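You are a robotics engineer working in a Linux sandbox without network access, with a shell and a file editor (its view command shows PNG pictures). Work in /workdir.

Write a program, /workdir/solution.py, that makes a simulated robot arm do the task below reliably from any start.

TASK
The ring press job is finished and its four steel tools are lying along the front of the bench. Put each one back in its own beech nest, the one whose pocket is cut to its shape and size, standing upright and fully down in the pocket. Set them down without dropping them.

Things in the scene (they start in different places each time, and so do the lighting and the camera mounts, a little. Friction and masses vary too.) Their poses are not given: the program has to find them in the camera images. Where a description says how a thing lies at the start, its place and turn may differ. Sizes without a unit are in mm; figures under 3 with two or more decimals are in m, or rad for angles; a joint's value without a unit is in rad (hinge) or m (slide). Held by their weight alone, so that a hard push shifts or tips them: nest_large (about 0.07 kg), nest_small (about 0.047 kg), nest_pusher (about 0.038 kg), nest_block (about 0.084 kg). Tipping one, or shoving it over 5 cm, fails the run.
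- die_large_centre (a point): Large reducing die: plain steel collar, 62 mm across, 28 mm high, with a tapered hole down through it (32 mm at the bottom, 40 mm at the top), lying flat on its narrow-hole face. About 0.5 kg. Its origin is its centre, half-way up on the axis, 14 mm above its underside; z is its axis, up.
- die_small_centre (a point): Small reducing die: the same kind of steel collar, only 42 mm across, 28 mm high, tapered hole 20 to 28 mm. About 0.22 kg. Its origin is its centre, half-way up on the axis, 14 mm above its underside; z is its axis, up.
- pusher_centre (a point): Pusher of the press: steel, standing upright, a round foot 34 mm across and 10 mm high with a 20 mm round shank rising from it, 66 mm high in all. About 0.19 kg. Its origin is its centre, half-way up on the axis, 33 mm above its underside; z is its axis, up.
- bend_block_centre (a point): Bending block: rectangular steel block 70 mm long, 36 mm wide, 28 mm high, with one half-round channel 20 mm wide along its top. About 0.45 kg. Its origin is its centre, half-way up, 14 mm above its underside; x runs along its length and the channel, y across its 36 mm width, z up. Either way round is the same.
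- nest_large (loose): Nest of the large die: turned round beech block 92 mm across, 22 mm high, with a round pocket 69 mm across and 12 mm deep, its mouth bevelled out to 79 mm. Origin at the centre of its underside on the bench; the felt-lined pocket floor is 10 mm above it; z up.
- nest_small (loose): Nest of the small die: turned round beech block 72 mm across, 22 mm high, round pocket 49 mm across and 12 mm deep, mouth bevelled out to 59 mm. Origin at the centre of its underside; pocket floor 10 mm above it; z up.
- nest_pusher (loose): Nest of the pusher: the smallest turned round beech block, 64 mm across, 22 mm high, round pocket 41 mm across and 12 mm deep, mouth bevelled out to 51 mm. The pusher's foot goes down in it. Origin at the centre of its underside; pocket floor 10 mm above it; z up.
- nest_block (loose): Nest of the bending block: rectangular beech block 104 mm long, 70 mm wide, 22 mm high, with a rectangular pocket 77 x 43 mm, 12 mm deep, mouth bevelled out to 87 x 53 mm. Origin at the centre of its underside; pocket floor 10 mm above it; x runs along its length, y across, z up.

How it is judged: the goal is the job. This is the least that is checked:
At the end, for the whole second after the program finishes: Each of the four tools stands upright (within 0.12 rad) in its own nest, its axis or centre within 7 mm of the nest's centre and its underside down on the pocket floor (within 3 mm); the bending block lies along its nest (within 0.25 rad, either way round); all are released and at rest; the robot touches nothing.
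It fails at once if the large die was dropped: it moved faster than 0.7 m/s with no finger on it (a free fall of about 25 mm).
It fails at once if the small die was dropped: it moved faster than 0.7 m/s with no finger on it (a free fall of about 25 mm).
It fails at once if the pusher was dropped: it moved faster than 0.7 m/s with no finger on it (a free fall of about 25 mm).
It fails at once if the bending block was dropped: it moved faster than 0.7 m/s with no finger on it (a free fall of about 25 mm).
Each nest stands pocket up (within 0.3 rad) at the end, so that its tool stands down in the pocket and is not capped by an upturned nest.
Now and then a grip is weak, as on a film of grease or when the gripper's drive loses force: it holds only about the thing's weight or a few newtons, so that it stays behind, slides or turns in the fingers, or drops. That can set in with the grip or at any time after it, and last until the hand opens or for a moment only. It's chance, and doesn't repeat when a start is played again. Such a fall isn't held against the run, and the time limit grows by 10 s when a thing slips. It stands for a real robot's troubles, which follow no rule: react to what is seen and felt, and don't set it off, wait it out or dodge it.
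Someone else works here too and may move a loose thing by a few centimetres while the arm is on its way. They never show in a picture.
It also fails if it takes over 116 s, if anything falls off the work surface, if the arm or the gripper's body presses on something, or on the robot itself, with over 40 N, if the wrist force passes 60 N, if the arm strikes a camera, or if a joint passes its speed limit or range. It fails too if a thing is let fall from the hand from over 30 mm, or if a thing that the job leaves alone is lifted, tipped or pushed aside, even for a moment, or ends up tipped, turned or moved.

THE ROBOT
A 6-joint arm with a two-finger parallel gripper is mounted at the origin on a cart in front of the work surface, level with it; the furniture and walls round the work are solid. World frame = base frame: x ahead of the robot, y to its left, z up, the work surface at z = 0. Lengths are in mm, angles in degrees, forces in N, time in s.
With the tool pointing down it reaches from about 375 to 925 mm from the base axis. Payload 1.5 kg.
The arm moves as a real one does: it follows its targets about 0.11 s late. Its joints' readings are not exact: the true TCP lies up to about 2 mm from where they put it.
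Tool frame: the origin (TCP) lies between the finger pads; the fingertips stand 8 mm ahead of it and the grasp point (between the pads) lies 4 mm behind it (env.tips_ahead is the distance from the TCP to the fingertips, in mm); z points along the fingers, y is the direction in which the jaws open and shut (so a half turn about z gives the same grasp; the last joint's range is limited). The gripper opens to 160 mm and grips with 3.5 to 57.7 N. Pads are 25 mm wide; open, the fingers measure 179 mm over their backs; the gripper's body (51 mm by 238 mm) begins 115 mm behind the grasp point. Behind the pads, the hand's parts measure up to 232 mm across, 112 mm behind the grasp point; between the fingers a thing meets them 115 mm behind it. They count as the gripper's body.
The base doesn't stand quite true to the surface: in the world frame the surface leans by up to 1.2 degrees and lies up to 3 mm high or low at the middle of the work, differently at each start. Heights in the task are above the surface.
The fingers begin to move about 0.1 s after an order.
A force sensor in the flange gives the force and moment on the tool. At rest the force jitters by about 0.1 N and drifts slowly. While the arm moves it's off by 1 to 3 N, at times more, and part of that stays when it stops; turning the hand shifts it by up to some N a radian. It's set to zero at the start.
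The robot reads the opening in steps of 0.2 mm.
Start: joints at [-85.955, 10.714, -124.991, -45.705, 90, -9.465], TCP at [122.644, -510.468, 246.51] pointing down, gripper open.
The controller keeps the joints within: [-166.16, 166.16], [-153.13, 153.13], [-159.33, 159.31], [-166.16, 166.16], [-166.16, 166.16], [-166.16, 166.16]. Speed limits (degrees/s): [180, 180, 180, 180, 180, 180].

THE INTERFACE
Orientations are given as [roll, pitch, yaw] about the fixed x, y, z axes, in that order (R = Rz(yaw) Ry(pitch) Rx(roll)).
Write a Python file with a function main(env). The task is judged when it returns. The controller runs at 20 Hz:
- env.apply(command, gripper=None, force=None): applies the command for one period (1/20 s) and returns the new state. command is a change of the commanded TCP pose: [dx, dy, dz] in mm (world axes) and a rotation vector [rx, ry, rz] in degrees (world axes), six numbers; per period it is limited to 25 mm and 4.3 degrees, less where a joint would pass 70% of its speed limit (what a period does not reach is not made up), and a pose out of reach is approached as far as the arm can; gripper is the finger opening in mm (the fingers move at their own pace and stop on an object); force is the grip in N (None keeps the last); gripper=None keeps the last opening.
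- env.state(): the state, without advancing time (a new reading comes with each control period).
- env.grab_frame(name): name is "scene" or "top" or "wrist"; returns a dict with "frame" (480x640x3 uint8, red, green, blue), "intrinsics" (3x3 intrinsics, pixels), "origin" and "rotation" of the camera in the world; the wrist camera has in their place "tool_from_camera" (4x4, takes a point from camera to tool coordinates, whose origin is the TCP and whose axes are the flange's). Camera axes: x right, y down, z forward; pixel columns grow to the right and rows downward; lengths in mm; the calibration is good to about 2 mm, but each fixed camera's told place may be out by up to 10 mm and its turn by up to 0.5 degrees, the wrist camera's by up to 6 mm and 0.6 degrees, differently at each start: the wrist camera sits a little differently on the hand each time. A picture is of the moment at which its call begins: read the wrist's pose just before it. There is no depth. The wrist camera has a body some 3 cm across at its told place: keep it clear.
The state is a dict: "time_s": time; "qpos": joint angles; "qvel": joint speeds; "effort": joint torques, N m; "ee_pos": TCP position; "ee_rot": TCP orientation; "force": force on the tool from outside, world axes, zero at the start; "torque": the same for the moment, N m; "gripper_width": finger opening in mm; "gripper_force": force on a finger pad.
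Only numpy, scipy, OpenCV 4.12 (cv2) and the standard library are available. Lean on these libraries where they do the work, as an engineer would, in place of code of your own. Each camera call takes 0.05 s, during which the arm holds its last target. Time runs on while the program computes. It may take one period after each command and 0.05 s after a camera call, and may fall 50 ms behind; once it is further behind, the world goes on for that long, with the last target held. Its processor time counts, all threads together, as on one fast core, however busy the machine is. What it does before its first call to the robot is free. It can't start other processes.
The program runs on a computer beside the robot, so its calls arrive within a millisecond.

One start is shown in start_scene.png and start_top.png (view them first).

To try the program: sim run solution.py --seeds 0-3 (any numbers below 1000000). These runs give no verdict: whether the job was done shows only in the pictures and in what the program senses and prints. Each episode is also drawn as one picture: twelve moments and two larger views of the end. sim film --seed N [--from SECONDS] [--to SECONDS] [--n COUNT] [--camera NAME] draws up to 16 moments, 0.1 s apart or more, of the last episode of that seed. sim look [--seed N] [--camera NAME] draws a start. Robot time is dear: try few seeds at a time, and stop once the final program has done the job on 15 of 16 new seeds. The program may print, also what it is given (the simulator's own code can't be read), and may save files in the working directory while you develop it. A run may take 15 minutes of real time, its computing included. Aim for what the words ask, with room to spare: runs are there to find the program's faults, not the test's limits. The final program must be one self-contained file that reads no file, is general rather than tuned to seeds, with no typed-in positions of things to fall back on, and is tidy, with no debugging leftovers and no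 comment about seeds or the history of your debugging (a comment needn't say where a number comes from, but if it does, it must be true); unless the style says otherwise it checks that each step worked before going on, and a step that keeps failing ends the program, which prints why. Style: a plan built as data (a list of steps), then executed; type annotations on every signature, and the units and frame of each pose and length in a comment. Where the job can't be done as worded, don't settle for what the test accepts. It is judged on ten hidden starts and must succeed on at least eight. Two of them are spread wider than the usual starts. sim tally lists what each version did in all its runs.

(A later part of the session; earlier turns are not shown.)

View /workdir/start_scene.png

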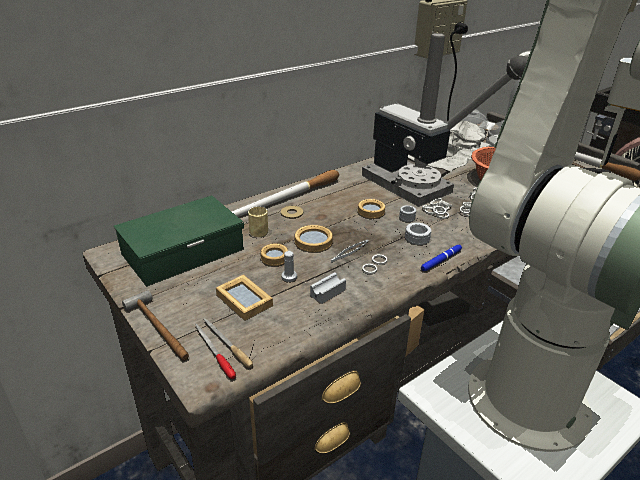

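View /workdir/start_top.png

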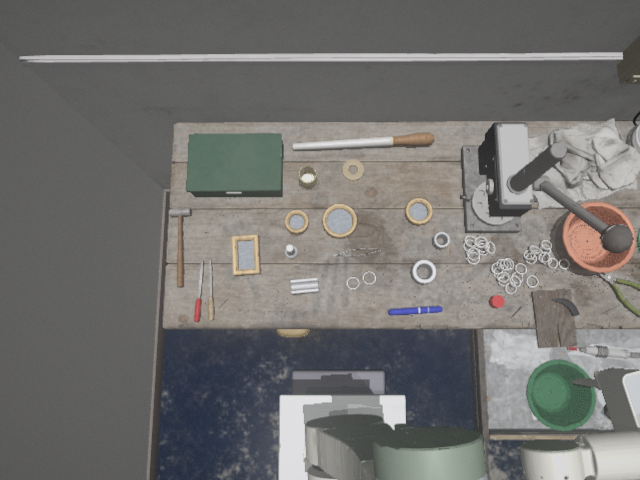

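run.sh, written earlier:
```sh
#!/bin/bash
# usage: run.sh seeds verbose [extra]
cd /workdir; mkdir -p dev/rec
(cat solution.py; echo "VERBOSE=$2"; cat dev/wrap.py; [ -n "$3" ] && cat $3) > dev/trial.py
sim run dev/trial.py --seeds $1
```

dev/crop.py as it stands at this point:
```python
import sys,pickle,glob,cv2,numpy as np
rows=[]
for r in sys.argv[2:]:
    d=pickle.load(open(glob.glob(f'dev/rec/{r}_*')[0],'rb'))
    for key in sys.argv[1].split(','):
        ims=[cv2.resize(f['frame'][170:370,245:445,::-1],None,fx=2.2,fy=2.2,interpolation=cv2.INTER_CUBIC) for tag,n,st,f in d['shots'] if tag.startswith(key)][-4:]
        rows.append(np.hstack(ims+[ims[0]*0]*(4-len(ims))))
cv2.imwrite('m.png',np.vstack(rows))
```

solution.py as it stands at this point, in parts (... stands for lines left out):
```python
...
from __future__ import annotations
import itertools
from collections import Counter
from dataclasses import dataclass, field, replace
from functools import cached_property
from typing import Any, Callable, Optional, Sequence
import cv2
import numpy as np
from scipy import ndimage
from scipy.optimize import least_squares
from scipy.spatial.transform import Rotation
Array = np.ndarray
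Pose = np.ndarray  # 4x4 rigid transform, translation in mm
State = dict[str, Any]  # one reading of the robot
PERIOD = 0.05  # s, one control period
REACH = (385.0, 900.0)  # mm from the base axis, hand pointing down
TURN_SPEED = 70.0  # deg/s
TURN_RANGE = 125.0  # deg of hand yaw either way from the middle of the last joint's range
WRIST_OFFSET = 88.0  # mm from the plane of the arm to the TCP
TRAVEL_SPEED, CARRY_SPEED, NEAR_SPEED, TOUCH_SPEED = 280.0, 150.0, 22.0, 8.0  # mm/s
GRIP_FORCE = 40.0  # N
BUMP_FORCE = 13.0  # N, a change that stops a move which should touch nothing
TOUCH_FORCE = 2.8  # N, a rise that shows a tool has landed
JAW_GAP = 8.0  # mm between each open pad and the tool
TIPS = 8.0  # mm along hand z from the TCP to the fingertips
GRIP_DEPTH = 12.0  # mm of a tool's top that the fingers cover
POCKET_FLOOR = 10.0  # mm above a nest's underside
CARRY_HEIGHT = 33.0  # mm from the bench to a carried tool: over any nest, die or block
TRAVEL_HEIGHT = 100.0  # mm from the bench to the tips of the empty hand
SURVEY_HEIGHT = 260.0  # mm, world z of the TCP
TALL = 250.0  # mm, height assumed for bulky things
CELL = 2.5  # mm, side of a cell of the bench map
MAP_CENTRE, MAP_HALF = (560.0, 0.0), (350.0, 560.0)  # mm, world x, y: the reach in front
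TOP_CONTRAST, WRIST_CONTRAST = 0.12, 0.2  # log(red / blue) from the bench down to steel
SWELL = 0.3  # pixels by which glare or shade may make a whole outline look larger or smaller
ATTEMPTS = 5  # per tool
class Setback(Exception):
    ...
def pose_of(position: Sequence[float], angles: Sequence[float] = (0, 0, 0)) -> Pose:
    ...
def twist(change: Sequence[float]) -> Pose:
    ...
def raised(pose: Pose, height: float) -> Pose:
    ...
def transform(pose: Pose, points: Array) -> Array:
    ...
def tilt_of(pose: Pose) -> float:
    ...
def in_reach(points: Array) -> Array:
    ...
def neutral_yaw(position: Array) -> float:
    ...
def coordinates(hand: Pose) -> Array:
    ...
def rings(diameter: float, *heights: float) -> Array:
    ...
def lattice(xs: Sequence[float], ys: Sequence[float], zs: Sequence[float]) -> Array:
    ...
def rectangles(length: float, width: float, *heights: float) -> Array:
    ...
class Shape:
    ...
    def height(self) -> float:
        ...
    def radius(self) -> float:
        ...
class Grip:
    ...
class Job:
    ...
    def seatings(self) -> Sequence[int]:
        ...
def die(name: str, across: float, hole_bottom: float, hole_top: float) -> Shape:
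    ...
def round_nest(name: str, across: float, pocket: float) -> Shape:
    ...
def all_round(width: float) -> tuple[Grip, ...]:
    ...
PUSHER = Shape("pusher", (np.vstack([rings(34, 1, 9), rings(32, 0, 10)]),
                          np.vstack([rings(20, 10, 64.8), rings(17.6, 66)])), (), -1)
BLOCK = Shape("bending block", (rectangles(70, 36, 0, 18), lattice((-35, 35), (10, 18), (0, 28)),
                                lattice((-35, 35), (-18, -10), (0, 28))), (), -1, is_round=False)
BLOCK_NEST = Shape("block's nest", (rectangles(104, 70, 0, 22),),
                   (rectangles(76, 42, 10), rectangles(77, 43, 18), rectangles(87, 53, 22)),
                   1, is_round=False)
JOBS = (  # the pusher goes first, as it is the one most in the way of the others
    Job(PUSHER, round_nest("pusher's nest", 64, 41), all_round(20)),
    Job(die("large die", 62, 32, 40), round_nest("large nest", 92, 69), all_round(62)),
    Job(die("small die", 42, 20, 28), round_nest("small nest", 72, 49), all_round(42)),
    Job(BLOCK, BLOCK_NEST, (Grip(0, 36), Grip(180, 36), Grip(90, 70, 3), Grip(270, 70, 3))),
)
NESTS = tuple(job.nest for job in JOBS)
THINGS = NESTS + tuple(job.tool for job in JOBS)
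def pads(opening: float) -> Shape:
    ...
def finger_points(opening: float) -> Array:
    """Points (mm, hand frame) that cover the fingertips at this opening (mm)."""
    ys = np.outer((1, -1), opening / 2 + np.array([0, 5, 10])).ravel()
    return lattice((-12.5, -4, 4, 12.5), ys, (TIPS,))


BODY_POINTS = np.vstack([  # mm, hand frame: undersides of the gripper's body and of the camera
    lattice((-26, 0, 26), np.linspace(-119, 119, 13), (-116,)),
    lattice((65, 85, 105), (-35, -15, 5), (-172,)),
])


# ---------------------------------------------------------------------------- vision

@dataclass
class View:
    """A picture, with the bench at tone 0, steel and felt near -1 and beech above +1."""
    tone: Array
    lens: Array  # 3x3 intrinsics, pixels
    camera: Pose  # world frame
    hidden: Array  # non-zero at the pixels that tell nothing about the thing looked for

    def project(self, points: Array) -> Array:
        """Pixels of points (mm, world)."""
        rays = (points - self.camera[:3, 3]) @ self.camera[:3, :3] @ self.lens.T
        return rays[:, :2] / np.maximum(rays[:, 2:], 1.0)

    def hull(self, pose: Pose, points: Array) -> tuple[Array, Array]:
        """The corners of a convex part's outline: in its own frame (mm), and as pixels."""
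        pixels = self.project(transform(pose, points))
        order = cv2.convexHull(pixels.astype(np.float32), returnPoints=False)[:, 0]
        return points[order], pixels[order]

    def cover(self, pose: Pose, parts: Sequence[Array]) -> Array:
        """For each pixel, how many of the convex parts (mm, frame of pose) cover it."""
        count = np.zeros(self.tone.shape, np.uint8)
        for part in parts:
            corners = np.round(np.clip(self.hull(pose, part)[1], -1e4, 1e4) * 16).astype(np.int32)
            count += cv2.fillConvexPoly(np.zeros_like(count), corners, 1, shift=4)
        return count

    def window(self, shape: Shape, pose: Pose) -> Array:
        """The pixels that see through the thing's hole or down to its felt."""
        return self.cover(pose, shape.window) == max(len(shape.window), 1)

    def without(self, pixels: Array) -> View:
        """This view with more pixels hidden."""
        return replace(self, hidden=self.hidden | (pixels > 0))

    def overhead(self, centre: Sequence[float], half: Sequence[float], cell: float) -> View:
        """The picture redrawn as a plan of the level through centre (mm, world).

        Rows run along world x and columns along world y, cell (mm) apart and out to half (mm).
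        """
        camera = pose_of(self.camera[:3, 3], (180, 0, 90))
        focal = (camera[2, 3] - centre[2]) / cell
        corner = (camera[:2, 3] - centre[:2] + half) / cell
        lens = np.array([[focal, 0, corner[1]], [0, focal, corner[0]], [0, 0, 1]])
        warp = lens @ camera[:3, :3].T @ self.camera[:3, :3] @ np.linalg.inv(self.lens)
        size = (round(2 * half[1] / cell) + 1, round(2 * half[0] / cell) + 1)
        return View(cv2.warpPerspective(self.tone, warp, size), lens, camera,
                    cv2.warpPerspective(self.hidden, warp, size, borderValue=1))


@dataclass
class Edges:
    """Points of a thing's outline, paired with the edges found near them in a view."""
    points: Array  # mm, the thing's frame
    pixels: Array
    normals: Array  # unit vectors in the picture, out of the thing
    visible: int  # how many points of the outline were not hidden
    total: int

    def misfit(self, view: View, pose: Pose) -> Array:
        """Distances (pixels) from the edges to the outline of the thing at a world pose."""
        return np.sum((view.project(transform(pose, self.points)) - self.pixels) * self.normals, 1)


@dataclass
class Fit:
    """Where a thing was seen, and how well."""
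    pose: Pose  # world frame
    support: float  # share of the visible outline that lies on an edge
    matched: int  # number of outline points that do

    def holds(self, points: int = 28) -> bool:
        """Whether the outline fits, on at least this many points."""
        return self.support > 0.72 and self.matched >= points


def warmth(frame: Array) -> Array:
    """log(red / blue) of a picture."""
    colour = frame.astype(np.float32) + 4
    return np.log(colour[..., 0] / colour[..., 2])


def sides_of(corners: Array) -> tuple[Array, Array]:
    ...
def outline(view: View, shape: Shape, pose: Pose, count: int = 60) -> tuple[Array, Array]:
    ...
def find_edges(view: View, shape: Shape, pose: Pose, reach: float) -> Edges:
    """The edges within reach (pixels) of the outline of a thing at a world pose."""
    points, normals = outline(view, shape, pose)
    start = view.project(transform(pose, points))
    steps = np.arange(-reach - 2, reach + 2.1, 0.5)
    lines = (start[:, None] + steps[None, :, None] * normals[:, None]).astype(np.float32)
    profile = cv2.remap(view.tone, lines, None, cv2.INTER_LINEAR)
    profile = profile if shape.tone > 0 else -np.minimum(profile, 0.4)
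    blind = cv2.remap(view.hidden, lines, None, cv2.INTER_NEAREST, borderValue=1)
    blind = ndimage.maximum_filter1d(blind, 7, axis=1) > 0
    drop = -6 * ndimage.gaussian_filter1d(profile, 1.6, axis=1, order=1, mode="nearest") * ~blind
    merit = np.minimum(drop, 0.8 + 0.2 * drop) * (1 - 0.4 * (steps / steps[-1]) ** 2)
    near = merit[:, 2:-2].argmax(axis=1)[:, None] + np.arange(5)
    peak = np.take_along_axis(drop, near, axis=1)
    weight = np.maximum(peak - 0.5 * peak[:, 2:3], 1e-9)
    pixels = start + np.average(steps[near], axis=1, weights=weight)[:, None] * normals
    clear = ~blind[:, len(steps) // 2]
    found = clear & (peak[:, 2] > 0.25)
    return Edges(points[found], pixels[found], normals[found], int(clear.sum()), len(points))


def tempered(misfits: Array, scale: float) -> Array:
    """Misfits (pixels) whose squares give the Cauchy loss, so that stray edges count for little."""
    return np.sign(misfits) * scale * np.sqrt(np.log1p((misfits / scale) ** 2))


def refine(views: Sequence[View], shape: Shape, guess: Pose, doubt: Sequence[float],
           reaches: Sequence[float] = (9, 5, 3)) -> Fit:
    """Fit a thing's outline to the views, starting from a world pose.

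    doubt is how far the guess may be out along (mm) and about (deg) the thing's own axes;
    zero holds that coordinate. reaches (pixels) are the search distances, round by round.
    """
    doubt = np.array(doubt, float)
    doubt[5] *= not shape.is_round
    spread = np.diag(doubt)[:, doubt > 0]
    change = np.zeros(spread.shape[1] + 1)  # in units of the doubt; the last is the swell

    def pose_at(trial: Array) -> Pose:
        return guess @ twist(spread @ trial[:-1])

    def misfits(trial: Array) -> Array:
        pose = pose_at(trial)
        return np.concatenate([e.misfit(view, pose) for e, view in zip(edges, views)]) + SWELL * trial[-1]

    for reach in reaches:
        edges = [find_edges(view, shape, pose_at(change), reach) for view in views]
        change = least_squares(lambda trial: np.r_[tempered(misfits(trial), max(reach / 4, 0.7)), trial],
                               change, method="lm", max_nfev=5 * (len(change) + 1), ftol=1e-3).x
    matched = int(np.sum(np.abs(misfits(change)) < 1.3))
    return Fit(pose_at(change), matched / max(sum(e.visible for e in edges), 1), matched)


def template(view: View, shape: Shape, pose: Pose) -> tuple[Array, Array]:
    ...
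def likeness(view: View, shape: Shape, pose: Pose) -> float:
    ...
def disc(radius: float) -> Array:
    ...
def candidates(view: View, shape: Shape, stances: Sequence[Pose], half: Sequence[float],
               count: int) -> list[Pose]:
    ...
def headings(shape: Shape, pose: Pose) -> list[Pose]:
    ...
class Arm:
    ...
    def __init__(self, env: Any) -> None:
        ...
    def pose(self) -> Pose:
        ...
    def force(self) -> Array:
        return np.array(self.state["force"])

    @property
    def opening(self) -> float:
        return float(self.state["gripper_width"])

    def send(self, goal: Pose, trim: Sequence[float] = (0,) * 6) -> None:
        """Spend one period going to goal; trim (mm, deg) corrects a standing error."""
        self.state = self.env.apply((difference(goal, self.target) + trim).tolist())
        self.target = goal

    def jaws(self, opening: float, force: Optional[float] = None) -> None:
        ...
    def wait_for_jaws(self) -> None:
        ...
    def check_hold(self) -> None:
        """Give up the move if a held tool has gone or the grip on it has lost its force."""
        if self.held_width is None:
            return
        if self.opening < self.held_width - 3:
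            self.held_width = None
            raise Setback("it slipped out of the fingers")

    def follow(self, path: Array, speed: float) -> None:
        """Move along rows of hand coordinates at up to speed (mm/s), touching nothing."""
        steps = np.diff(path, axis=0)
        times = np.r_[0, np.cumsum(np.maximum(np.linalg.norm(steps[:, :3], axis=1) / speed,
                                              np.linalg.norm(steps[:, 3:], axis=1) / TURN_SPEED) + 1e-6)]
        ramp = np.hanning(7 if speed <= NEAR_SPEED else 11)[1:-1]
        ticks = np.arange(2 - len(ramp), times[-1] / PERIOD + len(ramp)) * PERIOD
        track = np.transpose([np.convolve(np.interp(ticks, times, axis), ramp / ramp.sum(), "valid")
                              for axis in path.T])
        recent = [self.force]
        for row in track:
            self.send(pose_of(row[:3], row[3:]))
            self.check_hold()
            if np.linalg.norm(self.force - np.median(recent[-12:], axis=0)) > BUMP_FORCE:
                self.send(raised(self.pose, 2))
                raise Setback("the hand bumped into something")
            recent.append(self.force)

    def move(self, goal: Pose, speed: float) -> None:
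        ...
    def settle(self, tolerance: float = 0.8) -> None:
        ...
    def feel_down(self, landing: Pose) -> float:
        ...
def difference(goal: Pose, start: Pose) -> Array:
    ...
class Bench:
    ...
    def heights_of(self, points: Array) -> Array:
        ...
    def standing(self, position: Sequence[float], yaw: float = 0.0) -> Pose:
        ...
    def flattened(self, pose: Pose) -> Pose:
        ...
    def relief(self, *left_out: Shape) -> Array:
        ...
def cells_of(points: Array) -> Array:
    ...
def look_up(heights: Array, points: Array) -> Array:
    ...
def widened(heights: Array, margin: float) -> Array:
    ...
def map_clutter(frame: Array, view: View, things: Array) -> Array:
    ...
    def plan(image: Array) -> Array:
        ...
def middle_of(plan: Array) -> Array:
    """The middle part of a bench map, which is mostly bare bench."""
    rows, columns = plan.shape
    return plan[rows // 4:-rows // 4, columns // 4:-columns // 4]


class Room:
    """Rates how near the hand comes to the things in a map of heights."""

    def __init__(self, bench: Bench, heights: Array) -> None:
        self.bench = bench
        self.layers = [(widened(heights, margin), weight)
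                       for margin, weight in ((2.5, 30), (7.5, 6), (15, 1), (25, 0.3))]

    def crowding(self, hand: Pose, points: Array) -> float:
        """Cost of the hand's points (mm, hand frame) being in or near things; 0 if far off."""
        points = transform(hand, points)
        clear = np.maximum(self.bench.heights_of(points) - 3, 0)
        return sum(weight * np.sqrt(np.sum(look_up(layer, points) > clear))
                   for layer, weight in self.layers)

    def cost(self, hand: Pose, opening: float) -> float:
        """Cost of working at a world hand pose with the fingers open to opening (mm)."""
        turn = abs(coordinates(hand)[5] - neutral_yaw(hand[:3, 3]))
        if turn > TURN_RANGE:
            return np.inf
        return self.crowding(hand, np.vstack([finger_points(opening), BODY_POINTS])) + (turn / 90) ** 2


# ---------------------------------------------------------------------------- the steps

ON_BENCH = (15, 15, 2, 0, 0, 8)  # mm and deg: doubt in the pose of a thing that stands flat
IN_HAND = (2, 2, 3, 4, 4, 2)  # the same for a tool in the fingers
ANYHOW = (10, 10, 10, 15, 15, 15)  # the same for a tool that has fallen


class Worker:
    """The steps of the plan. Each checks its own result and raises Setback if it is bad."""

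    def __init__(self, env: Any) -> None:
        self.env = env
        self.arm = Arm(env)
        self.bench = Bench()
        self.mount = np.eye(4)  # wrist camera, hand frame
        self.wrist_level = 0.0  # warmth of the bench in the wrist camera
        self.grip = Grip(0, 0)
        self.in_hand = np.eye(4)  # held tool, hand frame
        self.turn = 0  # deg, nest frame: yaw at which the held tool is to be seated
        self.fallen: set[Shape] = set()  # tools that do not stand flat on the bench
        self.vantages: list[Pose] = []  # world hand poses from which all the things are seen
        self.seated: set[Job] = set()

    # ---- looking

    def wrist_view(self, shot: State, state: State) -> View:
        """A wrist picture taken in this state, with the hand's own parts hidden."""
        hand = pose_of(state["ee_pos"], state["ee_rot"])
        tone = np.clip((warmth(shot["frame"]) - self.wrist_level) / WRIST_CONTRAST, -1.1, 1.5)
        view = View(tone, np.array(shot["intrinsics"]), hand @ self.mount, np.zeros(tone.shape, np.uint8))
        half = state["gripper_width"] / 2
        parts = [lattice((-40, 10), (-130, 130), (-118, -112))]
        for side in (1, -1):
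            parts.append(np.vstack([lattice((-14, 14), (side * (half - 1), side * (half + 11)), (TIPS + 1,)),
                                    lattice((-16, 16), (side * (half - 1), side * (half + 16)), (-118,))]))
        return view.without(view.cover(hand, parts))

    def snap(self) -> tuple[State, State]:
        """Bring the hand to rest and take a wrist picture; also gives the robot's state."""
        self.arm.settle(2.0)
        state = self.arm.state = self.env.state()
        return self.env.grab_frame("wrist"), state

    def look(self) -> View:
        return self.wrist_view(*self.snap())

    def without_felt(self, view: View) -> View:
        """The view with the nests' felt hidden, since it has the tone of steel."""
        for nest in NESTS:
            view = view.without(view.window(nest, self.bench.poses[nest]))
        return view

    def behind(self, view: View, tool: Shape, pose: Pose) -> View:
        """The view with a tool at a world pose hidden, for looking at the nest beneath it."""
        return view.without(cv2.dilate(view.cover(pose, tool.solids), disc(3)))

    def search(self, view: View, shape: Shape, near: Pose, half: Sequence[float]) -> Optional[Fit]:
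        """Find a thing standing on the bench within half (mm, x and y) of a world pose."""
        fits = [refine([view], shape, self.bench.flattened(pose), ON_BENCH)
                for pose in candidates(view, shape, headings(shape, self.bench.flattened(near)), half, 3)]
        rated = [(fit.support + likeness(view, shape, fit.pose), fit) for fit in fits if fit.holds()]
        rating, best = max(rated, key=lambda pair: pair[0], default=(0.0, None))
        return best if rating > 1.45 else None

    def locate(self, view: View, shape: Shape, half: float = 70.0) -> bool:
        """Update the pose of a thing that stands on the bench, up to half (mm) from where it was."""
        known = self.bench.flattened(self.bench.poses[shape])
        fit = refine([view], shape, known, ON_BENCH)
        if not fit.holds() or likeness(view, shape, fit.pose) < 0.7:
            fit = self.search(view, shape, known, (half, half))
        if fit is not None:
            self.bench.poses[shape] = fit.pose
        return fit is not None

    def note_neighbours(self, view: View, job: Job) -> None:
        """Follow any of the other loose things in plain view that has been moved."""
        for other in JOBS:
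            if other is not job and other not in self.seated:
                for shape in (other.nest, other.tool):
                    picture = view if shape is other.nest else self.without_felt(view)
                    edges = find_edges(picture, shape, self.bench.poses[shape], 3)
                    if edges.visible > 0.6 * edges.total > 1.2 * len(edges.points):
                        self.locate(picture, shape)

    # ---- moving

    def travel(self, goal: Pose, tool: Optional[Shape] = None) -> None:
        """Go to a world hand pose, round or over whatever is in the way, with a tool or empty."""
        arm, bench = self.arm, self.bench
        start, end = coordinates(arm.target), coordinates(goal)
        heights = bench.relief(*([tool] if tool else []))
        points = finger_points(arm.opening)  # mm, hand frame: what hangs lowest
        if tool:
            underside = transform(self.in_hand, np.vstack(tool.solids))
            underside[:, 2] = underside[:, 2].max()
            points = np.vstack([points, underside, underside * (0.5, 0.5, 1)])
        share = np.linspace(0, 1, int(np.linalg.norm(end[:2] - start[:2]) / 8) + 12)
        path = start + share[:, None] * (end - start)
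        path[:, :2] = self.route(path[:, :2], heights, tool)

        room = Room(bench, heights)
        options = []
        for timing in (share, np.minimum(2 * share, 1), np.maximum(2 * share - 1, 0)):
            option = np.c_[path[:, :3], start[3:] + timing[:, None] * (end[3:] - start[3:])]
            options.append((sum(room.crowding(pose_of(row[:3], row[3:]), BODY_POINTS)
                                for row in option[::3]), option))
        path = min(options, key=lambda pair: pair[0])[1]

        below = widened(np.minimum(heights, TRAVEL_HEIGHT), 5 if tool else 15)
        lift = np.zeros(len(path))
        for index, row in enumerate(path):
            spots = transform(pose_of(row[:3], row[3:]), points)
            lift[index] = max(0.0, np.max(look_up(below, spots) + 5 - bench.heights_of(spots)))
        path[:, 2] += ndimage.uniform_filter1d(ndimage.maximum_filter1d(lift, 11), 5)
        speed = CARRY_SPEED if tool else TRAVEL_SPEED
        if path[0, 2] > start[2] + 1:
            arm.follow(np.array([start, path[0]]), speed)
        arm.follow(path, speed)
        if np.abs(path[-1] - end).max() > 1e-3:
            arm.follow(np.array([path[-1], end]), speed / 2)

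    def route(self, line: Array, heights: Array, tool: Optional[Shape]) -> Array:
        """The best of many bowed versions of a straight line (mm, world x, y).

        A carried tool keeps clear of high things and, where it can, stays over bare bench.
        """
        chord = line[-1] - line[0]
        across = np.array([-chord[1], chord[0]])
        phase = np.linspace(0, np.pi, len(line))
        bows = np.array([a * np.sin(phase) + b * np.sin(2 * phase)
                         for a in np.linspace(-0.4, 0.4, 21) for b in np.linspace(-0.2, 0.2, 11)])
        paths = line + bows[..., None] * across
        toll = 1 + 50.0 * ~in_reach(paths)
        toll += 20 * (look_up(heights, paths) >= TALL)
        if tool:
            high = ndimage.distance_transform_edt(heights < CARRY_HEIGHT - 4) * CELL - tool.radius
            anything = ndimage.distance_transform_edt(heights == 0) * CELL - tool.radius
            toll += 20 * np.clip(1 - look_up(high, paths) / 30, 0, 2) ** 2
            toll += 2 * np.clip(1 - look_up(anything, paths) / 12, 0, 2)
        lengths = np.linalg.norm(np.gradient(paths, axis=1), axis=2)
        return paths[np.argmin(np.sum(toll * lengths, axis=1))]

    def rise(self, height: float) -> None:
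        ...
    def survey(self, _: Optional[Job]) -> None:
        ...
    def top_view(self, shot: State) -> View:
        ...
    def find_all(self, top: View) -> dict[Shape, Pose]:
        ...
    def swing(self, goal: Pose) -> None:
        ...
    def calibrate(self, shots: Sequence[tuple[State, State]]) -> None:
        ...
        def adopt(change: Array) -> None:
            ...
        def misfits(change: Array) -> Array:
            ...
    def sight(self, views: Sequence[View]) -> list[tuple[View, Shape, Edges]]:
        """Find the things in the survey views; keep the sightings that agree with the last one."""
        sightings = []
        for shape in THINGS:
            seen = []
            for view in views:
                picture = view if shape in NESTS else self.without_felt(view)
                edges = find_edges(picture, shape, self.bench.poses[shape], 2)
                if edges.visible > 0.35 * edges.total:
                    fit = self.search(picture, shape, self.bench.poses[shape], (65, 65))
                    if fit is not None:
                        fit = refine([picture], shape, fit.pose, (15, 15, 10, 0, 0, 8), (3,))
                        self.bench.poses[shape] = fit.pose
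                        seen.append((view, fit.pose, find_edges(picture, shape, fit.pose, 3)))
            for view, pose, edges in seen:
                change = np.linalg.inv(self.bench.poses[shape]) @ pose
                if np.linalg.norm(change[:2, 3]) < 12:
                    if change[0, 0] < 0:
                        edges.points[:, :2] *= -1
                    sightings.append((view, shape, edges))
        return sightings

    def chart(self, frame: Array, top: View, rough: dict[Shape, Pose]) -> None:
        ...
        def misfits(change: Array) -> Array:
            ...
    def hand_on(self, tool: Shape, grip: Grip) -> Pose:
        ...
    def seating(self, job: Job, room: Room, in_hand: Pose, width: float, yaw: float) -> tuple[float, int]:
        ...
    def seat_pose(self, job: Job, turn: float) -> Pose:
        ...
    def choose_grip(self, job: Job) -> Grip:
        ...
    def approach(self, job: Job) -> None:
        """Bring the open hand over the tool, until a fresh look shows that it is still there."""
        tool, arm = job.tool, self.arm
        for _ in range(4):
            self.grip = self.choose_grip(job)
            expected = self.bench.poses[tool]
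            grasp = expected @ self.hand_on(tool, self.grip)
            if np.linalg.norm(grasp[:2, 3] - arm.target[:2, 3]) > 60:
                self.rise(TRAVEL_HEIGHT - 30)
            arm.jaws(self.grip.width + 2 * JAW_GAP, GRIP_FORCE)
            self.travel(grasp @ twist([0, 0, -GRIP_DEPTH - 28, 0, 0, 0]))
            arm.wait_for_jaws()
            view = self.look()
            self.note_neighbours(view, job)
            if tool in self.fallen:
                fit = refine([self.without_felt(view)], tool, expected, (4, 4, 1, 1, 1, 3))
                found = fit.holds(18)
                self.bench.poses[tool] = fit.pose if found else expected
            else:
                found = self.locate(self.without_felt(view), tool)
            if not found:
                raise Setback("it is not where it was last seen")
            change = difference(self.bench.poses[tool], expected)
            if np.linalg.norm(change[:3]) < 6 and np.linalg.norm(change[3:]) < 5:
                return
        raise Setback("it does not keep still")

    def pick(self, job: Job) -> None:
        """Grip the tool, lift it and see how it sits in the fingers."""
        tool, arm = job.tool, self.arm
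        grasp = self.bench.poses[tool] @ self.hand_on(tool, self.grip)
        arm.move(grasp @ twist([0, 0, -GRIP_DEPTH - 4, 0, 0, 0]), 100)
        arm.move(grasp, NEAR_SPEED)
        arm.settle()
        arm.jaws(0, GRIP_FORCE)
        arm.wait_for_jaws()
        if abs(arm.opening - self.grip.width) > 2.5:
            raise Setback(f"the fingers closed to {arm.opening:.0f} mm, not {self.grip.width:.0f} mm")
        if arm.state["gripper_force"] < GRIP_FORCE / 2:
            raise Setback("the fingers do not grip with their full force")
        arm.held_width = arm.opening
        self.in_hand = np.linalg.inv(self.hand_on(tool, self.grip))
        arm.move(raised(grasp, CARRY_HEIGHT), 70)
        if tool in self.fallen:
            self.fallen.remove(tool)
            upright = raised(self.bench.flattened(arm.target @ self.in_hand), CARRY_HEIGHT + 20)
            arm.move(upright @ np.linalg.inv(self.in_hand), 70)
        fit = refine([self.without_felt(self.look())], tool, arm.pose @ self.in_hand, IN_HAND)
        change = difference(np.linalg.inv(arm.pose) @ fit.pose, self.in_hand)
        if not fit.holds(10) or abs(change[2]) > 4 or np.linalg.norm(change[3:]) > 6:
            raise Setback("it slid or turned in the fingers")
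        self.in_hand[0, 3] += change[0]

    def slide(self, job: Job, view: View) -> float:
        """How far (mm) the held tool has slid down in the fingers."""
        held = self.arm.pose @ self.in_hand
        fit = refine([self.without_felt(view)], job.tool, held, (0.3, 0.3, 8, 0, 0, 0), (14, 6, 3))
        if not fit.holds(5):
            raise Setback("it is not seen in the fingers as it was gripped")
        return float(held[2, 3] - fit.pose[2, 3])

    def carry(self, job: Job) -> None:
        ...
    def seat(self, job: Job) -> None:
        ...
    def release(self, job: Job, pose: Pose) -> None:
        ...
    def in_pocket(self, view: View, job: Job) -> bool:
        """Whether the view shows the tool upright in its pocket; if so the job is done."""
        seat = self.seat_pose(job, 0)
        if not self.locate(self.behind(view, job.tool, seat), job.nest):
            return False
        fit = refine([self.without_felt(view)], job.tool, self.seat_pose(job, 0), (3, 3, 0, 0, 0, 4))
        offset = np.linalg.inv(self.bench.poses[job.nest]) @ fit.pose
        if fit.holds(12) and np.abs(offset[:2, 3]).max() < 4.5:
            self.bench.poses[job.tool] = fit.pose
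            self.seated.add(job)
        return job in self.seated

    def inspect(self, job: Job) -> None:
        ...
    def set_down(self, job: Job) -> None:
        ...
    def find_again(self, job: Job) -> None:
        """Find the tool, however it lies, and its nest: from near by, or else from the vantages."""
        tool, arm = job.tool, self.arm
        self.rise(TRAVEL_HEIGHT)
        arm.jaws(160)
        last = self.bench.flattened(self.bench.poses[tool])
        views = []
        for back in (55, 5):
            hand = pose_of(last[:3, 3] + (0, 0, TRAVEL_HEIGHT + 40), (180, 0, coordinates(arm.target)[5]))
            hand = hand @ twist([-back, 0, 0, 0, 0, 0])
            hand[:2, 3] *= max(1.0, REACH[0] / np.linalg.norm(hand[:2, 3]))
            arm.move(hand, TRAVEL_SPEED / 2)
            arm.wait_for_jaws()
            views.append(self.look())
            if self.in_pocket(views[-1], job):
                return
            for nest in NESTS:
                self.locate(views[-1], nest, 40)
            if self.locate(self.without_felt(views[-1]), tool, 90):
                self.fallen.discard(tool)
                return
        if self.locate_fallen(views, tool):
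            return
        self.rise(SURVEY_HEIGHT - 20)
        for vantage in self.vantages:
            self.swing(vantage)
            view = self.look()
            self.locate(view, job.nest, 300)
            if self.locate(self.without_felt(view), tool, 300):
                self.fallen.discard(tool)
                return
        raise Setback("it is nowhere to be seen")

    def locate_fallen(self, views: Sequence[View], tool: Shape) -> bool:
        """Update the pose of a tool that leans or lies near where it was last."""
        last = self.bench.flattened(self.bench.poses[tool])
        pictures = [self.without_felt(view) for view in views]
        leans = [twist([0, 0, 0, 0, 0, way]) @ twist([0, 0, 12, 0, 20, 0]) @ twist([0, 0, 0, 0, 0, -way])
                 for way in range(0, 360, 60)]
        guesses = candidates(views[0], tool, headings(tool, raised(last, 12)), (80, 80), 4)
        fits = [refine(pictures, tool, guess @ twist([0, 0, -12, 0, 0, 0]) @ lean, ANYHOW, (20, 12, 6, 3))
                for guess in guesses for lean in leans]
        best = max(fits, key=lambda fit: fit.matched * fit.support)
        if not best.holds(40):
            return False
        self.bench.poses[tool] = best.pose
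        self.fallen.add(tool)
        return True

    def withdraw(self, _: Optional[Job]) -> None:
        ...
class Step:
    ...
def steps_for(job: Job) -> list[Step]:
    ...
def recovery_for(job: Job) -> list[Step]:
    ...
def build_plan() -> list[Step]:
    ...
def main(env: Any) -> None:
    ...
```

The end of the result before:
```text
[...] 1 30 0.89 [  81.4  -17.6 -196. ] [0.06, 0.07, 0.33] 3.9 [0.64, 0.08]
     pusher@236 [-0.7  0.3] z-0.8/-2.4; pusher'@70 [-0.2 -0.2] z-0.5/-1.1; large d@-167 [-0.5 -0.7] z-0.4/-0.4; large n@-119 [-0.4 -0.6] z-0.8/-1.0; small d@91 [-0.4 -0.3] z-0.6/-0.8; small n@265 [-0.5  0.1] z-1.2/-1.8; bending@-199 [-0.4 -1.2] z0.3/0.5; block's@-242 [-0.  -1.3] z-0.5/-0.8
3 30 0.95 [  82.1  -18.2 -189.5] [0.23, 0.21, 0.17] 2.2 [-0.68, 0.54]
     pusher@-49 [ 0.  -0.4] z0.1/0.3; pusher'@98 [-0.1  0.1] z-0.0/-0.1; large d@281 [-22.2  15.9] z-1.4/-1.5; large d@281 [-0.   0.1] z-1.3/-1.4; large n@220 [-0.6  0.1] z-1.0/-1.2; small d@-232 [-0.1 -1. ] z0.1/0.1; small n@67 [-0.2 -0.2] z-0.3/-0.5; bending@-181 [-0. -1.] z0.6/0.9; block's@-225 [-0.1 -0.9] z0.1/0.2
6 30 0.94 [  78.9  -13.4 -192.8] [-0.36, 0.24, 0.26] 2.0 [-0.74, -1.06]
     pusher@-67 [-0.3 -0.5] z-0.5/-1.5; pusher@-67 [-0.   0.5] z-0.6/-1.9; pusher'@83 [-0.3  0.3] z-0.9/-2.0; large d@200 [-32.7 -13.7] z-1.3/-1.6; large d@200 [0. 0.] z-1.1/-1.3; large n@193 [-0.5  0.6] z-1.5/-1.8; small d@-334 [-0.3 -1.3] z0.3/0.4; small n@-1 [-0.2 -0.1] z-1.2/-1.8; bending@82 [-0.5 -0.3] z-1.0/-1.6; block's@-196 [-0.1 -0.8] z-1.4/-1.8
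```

```bash
cd /workdir; python3 - <<'E'
import pickle,glob,numpy as np
for r in range(1,8):
    d=pickle.load(open(glob.glob(f'dev/rec/{r}_*')[0],'rb'))
    print(r,[(k,round(min(s['gripper_force'] for t,s in d['log'] if t=='carry '+k),1)) for k in('pusher','large die','small die','bending block')], round(max(abs(np.array(b[1]['force'])-np.array(a[1]['force'])).max() for a,b in zip(d['log'],d['log'][8:]) if a[0]==b[0] and a[0][:4] in('appr','carr','surv')),1))
exec(open('dev/ed.py').read())
rep("CARRY_HEIGHT = 33.0  # mm from the bench to a carried tool: over any nest, die or block","CARRY_HEIGHT = 37.0  # mm from the bench to a carried tool: over a nest even if the tool slides")
rep('''    visible: int  # how many points of the outline were not hidden
    total: int
''','''    total: int  # points on the whole outline
    visible: int  # those that are not hidden
    telling: int  # those that could show an edge, as what lies beyond has a tone of its own
''')
between("    support: float  # share","def warmth",'''    matched: int  # outline points that lie on an edge
    missed: int  # outline points that should, but do not
    visible: int  # outline points that are not hidden

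    @property
    def support(self) -> float:
        return self.matched / max(self.visible, 1)

    @property
    def refuted(self) -> bool:
        return self.missed > 0.4 * self.matched + 2

    def holds(self, points: int = 28) -> bool:
        """Whether the outline fits, on at least this many points."""
        return self.matched >= points and not self.refuted


''')
between("    clear = ~blind[","def tempered",'''    middle = len(steps) // 2
    clear = ~blind[:, middle]
    merged = profile[:, middle - 4:middle + 7].min(axis=1) > 0.45
    found = clear & (peak[:, 2] > 0.25)
    return Edges(points[found], pixels[found], normals[found],
                 len(points), int(clear.sum()), int(np.sum(clear & ~merged)))


''')
rep("    return Fit(pose_at(change), matched / max(sum(e.visible for e in edges), 1), matched)","""    return Fit(pose_at(change), matched, max(sum(e.telling for e in edges) - matched, 0),
               sum(e.visible for e in edges))""")
between("    def without_felt(","    def behind(",'''    def picture_of(self, shape: Shape, view: View) -> View:
        """The view with everything hidden that could be taken for a tool, if shape is one."""
        if shape not in NESTS:
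            for other, pose in self.bench.poses.items():
                if other is not shape:
                    view = view.without(view.window(other, pose) if other in NESTS
                                        else view.cover(pose, other.solids))
        return view

''')
rep('''        known = self.bench.flattened(self.bench.poses[shape])
        fit = refine([view], shape, known, ON_BENCH)
        if not fit.holds() or likeness(view, shape, fit.pose) < 0.7:''','''        view = self.picture_of(shape, view)
        known = self.bench.flattened(self.bench.poses[shape])
        fit = refine([view], shape, known, ON_BENCH)
        if not fit.holds() or fit.support < 0.5 or likeness(view, shape, fit.pose) < 0.6:''')
between("                    picture = view if shape is other.nest","    # ---- moving",'''                    edges = find_edges(view, shape, self.bench.poses[shape], 3)
                    if edges.visible > 0.6 * edges.total > 1.2 * len(edges.points):
                        self.locate(view, shape)

''')
rep("picture = view if shape in NESTS else self.without_felt(view)","picture = self.picture_of(shape, view)")
rep("refine([self.without_felt(view)], tool, expected","refine([self.picture_of(tool, view)], tool, expected")
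rep("found = self.locate(self.without_felt(view), tool)","found = self.locate(view, tool)")
rep('''        fit = refine([self.without_felt(self.look())], tool, arm.pose @ self.in_hand, IN_HAND)
''','''        fit = refine([self.picture_of(tool, self.look())], tool, arm.pose @ self.in_hand, IN_HAND)
''')
rep('''        if not fit.holds(10) or abs(change[2]) > 4 or np.linalg.norm(change[3:]) > 6:
            raise Setback("it slid or turned in the fingers")
''','''        if fit.refuted or change[2] > 4 or np.linalg.norm(change[3:]) > 6:
            raise Setback("it slid or turned in the fingers")
        if arm.grip_is_weak:
            raise Setback("the grip has gone weak")
''')
rep('''        if arm.state["gripper_force"] < GRIP_FORCE / 2:
            raise Setback("the fingers do not grip with their full force")
''','')
rep('''        fit = refine([self.without_felt(view)], job.tool, held, (0.3, 0.3, 8, 0, 0, 0), (14, 6, 3))
        if not fit.holds(5):''','''        fit = refine([self.picture_of(job.tool, view)], job.tool, held, (0.3, 0.3, 8, 0, 0, 0), (14, 6, 3))
        if fit.refuted:''')
rep("return float(held[2, 3] - fit.pose[2, 3])","return float(held[2, 3] - fit.pose[2, 3]) if fit.holds(5) else 0.0")
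rep("fit = refine([self.without_felt(view)], job.tool, self.seat_pose(job, 0), (3, 3, 0, 0, 0, 4))","fit = refine([self.picture_of(job.tool, view)], job.tool, self.seat_pose(job, 0), (3, 3, 0, 0, 0, 4))")
rep("self.locate(self.without_felt(views[-1]), tool, 90)","self.locate(views[-1], tool, 90)")
rep("self.locate(self.without_felt(view), tool, 300)","self.locate(view, tool, 300)")
rep("[self.without_felt(view) for view in views]","[self.picture_of(tool, view) for view in views]")
between("        for back in (55, 5):","            arm.move(hand, TRAVEL_SPEED / 2)",'''        inward = self.vantages[1][:2, 3] - last[:2, 3]
        for aside in (0, 70):
            place = last[:2, 3] + aside * inward / np.linalg.norm(inward)
            place *= max(1.0, REACH[0] / np.linalg.norm(place))
            hand = pose_of((*place, last[2, 3] + TRAVEL_HEIGHT + TIPS), (180, 0, coordinates(arm.target)[5]))
''')
rep('''    def send(self''','''    @property
    def grip_is_weak(self) -> bool:
        return self.held_width is not None and self.state["gripper_force"] < 0.9 * GRIP_FORCE

    def send(self''')
rep('"""Give up the move if a held tool has gone or the grip on it has lost its force."""','"""Give up the move if the fingers have closed past the tool they held."""')
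rep('''            if np.linalg.norm(self.force - np.median''','''            if self.grip_is_weak and np.linalg.norm(row[:2] - track[-1, :2]) > LAST_STRETCH:
                raise Setback("the grip has gone weak")
            if np.linalg.norm(self.force - np.median''')
rep("TRAVEL_HEIGHT = 100.0","LAST_STRETCH = 90.0  # mm: this near its goal, a tool is carried on even in a weak grip\nTRAVEL_HEIGHT = 100.0")
rep("look_up(below, spots) + 5 - bench","look_up(below, spots) + GRIP_DEPTH + 2 - bench")
rep("heights < CARRY_HEIGHT - 4)","heights < CARRY_HEIGHT - GRIP_DEPTH)")
save()
E
cat > dev/drop.py <<'E'
DROPS=eval(open('dev/drops.txt').read())
def before(rec,say,ws):
    oa=rec.apply; st={'n':0}
    def ap(c,gripper=None,force=None):
        w=ws[0] if ws else None
        if st['n']:
            st['n']-=1
            if st['n']==0: gripper=0
        elif rec.tag.startswith('carry') and rec.tag[6:] in DROPS:
            job=[j for j in JOBS if j.tool.name==rec.tag[6:]][0]
            if np.linalg.norm(w.bench.poses[job.nest][:2,3]-w.arm.target[:2,3])<DROPS[job.tool.name]:
                del DROPS[job.tool.name]; gripper=w.arm.opening+4; st['n']=3; say('== inject',w.arm.pose[:3,3],w.bench.poses[job.nest][:3,3])
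        return oa(c,gripper=gripper,force=force)
    rec.apply=ap
    Arm.grip_is_weak=property(lambda s:False)
E
echo "{'pusher':150,'large die':50,'small die':45,'bending block':55}" > dev/drops.txt; dev/run.sh 21 1 dev/drop.py | cut -c1-170 | grep -v "nest False"
```

```text
1 [('pusher', 40.0), ('large die', 40.0), ('small die', 40.0), ('bending block', 40.0)] 4.6
2 [('pusher', 40.0), ('large die', 40.0), ('small die', 40.0), ('bending block', 40.0)] 3.8
3 [('pusher', 40.0), ('large die', 40.0), ('small die', 40.0), ('bending block', 40.0)] 4.3
4 [('pusher', 40.0), ('large die', 40.0), ('small die', 40.0), ('bending block', 39.9)] 4.0
5 [('pusher', 40.0), ('large die', 40.0), ('small die', 40.0), ('bending block', 40.0)] 5.1
6 [('pusher', 40.0), ('large die', 40.0), ('small die', 40.0), ('bending block', 40.0)] 4.8
7 [('pusher', 40.0), ('large die', 40.0), ('small die', 40.0), ('bending block', 40.0)] 4.4
seed 21: ran (97.5 s, 4.65 s of it while the program computed)
  peaks (forces smoothed over 0.04 s; joint_speed as a share of its limit): {'wrist_N': 5.73, 'joint_speed': 0.32}
  printed:
      6.46    sight [("pusher's nest", 120), ("pusher's nest", 117), ('large nest', 119), ('large nest', 119), ('small nest', 119), ('small nest', 118), ('small nest', 10
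      6.66    mount [  81.3  -16.9 -189.6] told [  83.1  -16.3 -191.5] surf [560.    0.    2.4  -0.5   1.   -0. ]
      6.66 survey [547.6 147.9 260.5 180.   -0.1  40. ] 160.0
      8.89    locate pusher True [-0.2 -0.3 -0.3 -0.  -0.  -0. ] sup 1.00 n 75 
      8.89 approach pusher [ 464.1 -143.2  108.3  179.1    0.5  -31.5] 36.0
     12.19 pick pusher [-0.4  0.2  0.8  0.   0.7  0. ] sup 1.00 n 38 18.8
     12.64 == inject [ 485.  -147.1  104.2] [ 637.9 -190.5    2.6]
     12.99 !! carry pusher it slipped out of the fingers
    Trying again after carry (pusher): it slipped out of the fingers.
     14.44 set_down pusher [ 553.6 -145.9  150.6  179.1    0.5  -30.8] 36.0
     15.64    locate pusher's nest True [-0.4 -0.3  0.4 -0.  -0.  -0. ] sup 1.00 n 73 
     15.64    locate pusher's nest True [ 0.1 -0.1 -0.8 -0.  -0.  -0. ] sup 1.00 n 120 
     15.64    locate large nest True [ 0.  -0.1 -0.1 -0.  -0.  -0. ] sup 1.00 n 37 
     15.64    locate small nest True [-0.2 -0.4 -0.1 -0.  -0.  -0. ] sup 1.00 n 118 
     15.71    locate pusher True [-25.3  -8.8   0.   -0.   -0.   -0. ] sup 0.13 n 10 !!
     15.71 find_again pusher [ 537.3 -147.9  112.7  180.    -0.1  -30.8] 160.0
     17.00    locate pusher True [ 0.1  0.   0.1 -0.  -0.  -0. ] sup 1.00 n 74 
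     17.00 approach pusher [ 513.5 -156.1  106.7  179.1    0.6  -31. ] 36.0
     20.25 pick pusher [-0.3  0.1  1.1  0.1  0.6  0. ] sup 1.00 n 38 18.8
     21.85    locate pusher's nest True [-0.2 -0.1 -0.  -0.  -0.  -0. ] sup 1.00 n 71 
     21.85    slide 0.2 sup 1.00 n 11 
     21.85 carry pusher [ 639.  -189.3  100.4  179.1    0.7  -30. ] 18.8
     24.25    feel 0.5 
     25.60 seat pusher [ 640.4 -190.8  122.3  179.1    0.5  -30.1] 36.0
     25.80    locate pusher's nest True [ 0.3 -0.   0.4 -0.  -0.  -0. ] sup 1.00 n 48 
     25.80 == seated pusher [ 0.9 -0.3 10.   0. ] sup 1.00 n 26 grip 20
     27.95    locate large die True [-0.2  0.  -0.5 -0.  -0.  -0. ] sup 1.00 n 113 
     27.95 approach large die [441.2  60.4  68.9 179.3   0.7 -15.5] 78.0
     31.20 pick large die [-0.8  0.4 -1.1  0.2  0.8  0. ] sup 1.00 n 93 61.2
     31.95 == inject [504.   77.7  63.8] [559.5 103.9   1.5]
     32.30 !! carry large die it slipped out of the fingers
    Trying again after carry (large die): it slipped out of the fingers.
     33.80 set_down large die [559.6 102.8 110.1 179.3   0.7 -15.3] 78.0
     34.80    locate large nest True [-0.8 -0.5 -0.2 -0.  -0.  -0. ] sup 0.82 n 49 
     34.80    locate large nest True [-0.2  0.  -0.3 -0.  -0.  -0. ] sup 0.82 n 98 
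     34.85    locate block's nest True [-0.1  0.2 -0.3  0.   0.   0.2] sup 1.00 n 92 
     34.85    locate large die False [0. 0. 0. 0. 0. 0.] sup 0.60 n 45 !!
     36.25    locate large nest True [ 0.1 -0.2  0.3 -0.  -0.  -0. ] sup 0.78 n 40 
     36.25    locate pusher's nest True [-0.3  0.5 -0.5 -0.  -0.  -0. ] sup 1.00 n 36 
     36.25    locate large nest True [ 0.1 -0.   0.2 -0.  -0.  -0. ] sup 0.79 n 88 
     36.25    locate small nest True [-0.2  0.5 -0.3 -0.  -0.  -0. ] sup 1.00 n 73 
     36.25    locate block's nest True [ 0.1 -0.5  0.4 -0.  -0.  -0.1] sup 1.00 n 48 
     36.33    locate large die False [0. 0. 0. 0. 0. 0.] sup 0.64 n 47 !!
     36.77 !! fallen True [531.1  90.4  23.6  -0.1   3.    0. ] sup 1.00 n 149
     36.77 find_again large die [567.3  29.7 110.1 180.   -0.1 -15.3] 160.0
     38.02 approach large die [534.9  90.5  87.8 179.1   2.8 -15. ] 78.0
     41.77 pick large die [-0.5  0.  -0.9 -0.8  0.9 -0. ] sup 1.00 n 76 61.2
     42.62    locate large nest True [-0.2  0.2 -0.5 -0.  -0.  -0. ] sup 1.00 n 55 
     42.62    slide 0.8 sup 1.00 n 22 
     42.62 carry large die [559.8 103.4  62.3 179.2   0.9 -15.3] 61.2
     44.87    feel 1.28 
     46.22 seat large die [560.8 104.   83.7 179.3   0.8 -15.3] 78.0
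     46.42    locate large nest True [ 0.1  0.  -0.1 -0.  -0.  -0. ] sup 1.00 n 60 
     46.42 == seated large die [ 0.8  0.1 10.  -0. ] sup 1.00 n 29 grip 62
     48.02    locate small die True [-0.6  0.4 -0.6 -0.  -0.  -0. ] sup 1.00 n 108 
     48.02 approach small die [422.7 220.2  67.7 179.5   0.9  -1.9] 58.0
     51.27 pick small die [-0.9  0.1 -1.4 -0.1  0.8 -0. ] sup 1.00 n 84 41.0
     54.22 == inject [616.3 -82.2  60.3] [677.4 -87.9   0.7]
     54.57 !! carry small die it slipped out of the fingers
    Trying again after carry (small die): it slipped out of the fingers.
     56.07 set_down small die [677.7 -87.  109.3 179.5   0.9  -0.1] 58.0
     57.17    locate small nest True [ 3.5 -0.8 -0.5 -0.  -0.  -0. ] sup 1.00 n 85 
     57.17    locate pusher's nest True [-0.1 -0.6 -0.  -0.  -0.  -0. ] sup 0.92 n 85 
     57.17    locate small nest True [ 0.   0.   0.4 -0.  -0.  -0. ] sup 1.00 n 119 
     57.23    locate small die False [0. 0. 0. 0. 0. 0.] sup 0.10 n 10 !!
     58.63    locate small nest True [ 0.1  0.3  0.4 -0.  -0.  -0. ] sup 1.00 n 65 
     58.63    locate pusher's nest True [ 0.1  0.1  0.1 -0.  -0.  -0. ] sup 0.80 n 92 
     58.63    locate large nest True [-0.2 -0.4  0.2 -0.  -0.  -0. ] sup 0.92 n 57 
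     58.63    locate small nest True [-0.1 -0.2 -0.3 -0.  -0.  -0. ] sup 1.00 n 119 
     58.69    locate small die False [0. 0. 0. 0. 0. 0.] sup 0.14 n 15 !!
     59.11 !! fallen False [666.  -88.1   1.3  -0.5   1.   -0.2] sup 0.01 n 2
     61.66    locate small nest True [ 0.4  0.2  0.8 -0.  -0.  -0. ] sup 1.00 n 118 
     61.66    locate small die False [0. 0. 0. 0. 0. 0.] sup 0.28 n 29 !!
     62.86    locate small nest True [-0.2  0.2 -0.1 -0.  -0.  -0. ] sup 1.00 n 119 
     62.86    locate small die False [0. 0. 0. 0. 0. 0.] sup 0.16 n 18 !!
     64.06    locate small nest True [ 0.   0.5  0.3 -0.  -0.  -0. ] sup 1.00 n 111 
     64.06    locate small die False [0. 0. 0. 0. 0. 0.] sup 0.09 n 8 !!
     64.06 !! find_again small die it is nowhere to be seen
    Trying again after find_again (small die): it is nowhere to be seen.
     64.06 set_down small die [547.3 148.  260.3 180.   -0.   40. ] 160.0
     67.16    locate small nest True [-0.  -1.2 -0.7 -0.  -0.  -0. ] sup 1.00 n 61 
     67.16    locate pusher's nest True [ 0.2 -0.3  0.5 -0.  -0.  -0. ] sup 0.81 n 94 
     67.16    locate large nest True [ 0.  -0.5 -0.3 -0.  -0.  -0. ] sup 0.90 n 72 
     67.16    locate small nest True [-0.1 -0.2 -0.2 -0.  -0.  -0. ] sup 1.00 n 118 
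     67.23    locate small die False [0. 0. 0. 0. 0. 0.] sup 0.13 n 14 !!
     68.63    locate small nest True [ 0.1  0.1 -0.1 -0.  -0.  -0. ] sup 1.00 n 60 
     68.63    locate pusher's nest True [-0.1 -0.3 -0.7 -0.  -0.  -0. ] sup 0.76 n 57 
     68.63    locate large nest True [ 0.1  0.1 -0.2 -0.  -0.  -0. ] sup 0.78 n 93 
     68.63    locate small nest True [-0.  -0.   0.1 -0.  -0.  -0. ] sup 1.00 n 118 
     68.69    locate small die False [0. 0. 0. 0. 0. 0.] sup 0.11 n 11 !!
     69.20 !! fallen False [666.  -88.1   1.3  -0.5   1.   -0.2] sup 0.17 n 38
     72.35    locate small nest True [ 0.3  0.5  0.8 -0.  -0.  -0. ] sup 1.00 n 118 
     72.35    locate small die False [0. 0. 0. 0. 0. 0.] sup 0.31 n 32 !!
     73.55    locate small nest True [-0.2  0.3 -0.  -0.  -0.  -0. ] sup 1.00 n 119 
     73.55    locate small die False [0. 0. 0. 0. 0. 0.] sup 0.19 n 21 !!
     74.75    locate small nest True [ 0.1  0.4  0.  -0.  -0.  -0. ] sup 1.00 n 111 
     74.75    locate small die False [0. 0. 0. 0. 0. 0.] sup 0.07 n 6 !!
     74.75 !! find_again small die it is nowhere to be seen
    Trying again after find_again (small die): it is nowhere to be seen.
     74.75 set_down small die [547.3 148.  260.3 180.   -0.   40. ] 160.0
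     77.85    locate small nest True [-0.1 -1.1 -0.7 -0.  -0.  -0. ] sup 1.00 n 60 
     77.85    locate pusher's nest True [ 0.1  0.3  0.7 -0.  -0.  -0. ] sup 0.81 n 94 
     77.85    locate large nest True [-0.1 -0.1  0.2 -0.  -0.  -0. ] sup 0.90 n 72 
     77.85    locate small nest True [-0.1 -0.1 -0.1 -0.  -0.  -0. ] sup 1.00 n 118 
     77.91    locate small die False [0. 0. 0. 0. 0. 0.] sup 0.13 n 14 !!
     79.31    locate small nest True [ 0.1  0.1 -0.1 -0.  -0.  -0. ] sup 1.00 n 60 
     79.31    locate pusher's nest True [-0.1 -0.4 -0.7 -0.  -0.  -0. ] sup 0.76 n 57 
     79.31    locate large nest True [ 0.1  0.1 -0.2 -0.  -0.  -0. ] sup 0.78 n 93 
     79.31    locate small nest True [-0.  -0.   0.1 -0.  -0.  -0. ] sup 1.00 n 118 
     79.38    locate small die False [0. 0. 0. 0. 0. 0.] sup 0.10 n 10 !!
     79.87 !! fallen False [666.  -88.1   1.3  -0.5   1.   -0.2] sup 0.16 n 36
     83.02    locate small nest True [ 0.3  0.5  0.7 -0.  -0.  -0. ] sup 1.00 n 118 
     83.02    locate small die False [0. 0. 0. 0. 0. 0.] sup 0.33 n 34 !!
     84.22    locate small nest True [-0.2  0.3  0.1 -0.  -0.  -0. ] sup 1.00 n 119 
     84.22    locate small die False [0. 0. 0. 0. 0. 0.] sup 0.19 n 21 !!
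     85.42    locate small nest True [ 0.   0.4  0.1 -0.  -0.  -0. ] sup 1.00 n 111 
     85.42    locate small die False [0. 0. 0. 0. 0. 0.] sup 0.07 n 6 !!
     85.42 !! find_again small die it is nowhere to be seen
    Trying again after find_again (small die): it is nowhere to be seen.
     85.42 set_down small die [547.3 148.1 260.3 180.   -0.   40. ] 160.0
     88.52    locate small nest True [-0.1 -1.2 -0.7 -0.  -0.  -0. ] sup 1.00 n 60 
     88.52    locate pusher's nest True [ 0.1  0.3  0.7 -0.  -0.  -0. ] sup 0.81 n 94 
     88.52    locate large nest True [-0.1 -0.1  0.2 -0.  -0.  -0. ] sup 0.90 n 72 
     88.52    locate small nest True [-0.1 -0.1 -0.1 -0.  -0.  -0. ] sup 1.00 n 118 
     88.58    locate small die False [0. 0. 0. 0. 0. 0.] sup 0.11 n 12 !!
     89.98    locate small nest True [ 0.1  0.1 -0.1 -0.  -0.  -0. ] sup 1.00 n 60 
     89.98    locate pusher's nest True [-0.1 -0.3 -0.7 -0.  -0.  -0. ] sup 0.76 n 57 
     89.98    locate large nest True [ 0.1  0.1 -0.2 -0.  -0.  -0. ] sup 0.78 n 93 
     89.98    locate small nest True [-0.  -0.   0.1 -0.  -0.  -0. ] sup 1.00 n 118 
     90.04    locate small die False [0. 0. 0. 0. 0. 0.] sup 0.10 n 10 !!
     90.51 !! fallen False [666.  -88.1   1.3  -0.5   1.   -0.2] sup 0.17 n 38
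     93.66    locate small nest True [ 0.3  0.6  0.7 -0.  -0.  -0. ] sup 1.00 n 119 
     93.66    locate small die False [0. 0. 0. 0. 0. 0.] sup 0.33 n 34 !!
     94.86    locate small nest True [-0.2  0.2  0.1 -0.  -0.  -0. ] sup 1.00 n 119 
     94.86    locate small die False [0. 0. 0. 0. 0. 0.] sup 0.19 n 21 !!
     96.06    locate small nest True [ 0.   0.4  0.1 -0.  -0.  -0. ] sup 1.00 n 111 
     96.06    locate small die False [0. 0. 0. 0. 0. 0.] sup 0.11 n 9 !!
     96.06 !! find_again small die it is nowhere to be seen
    Giving up at find_again (small die): it is nowhere to be seen.
     96.06 == end
    rec 8
seed 21 drawn, picture: /workdir/pics/film_11_21.png
1 run
```

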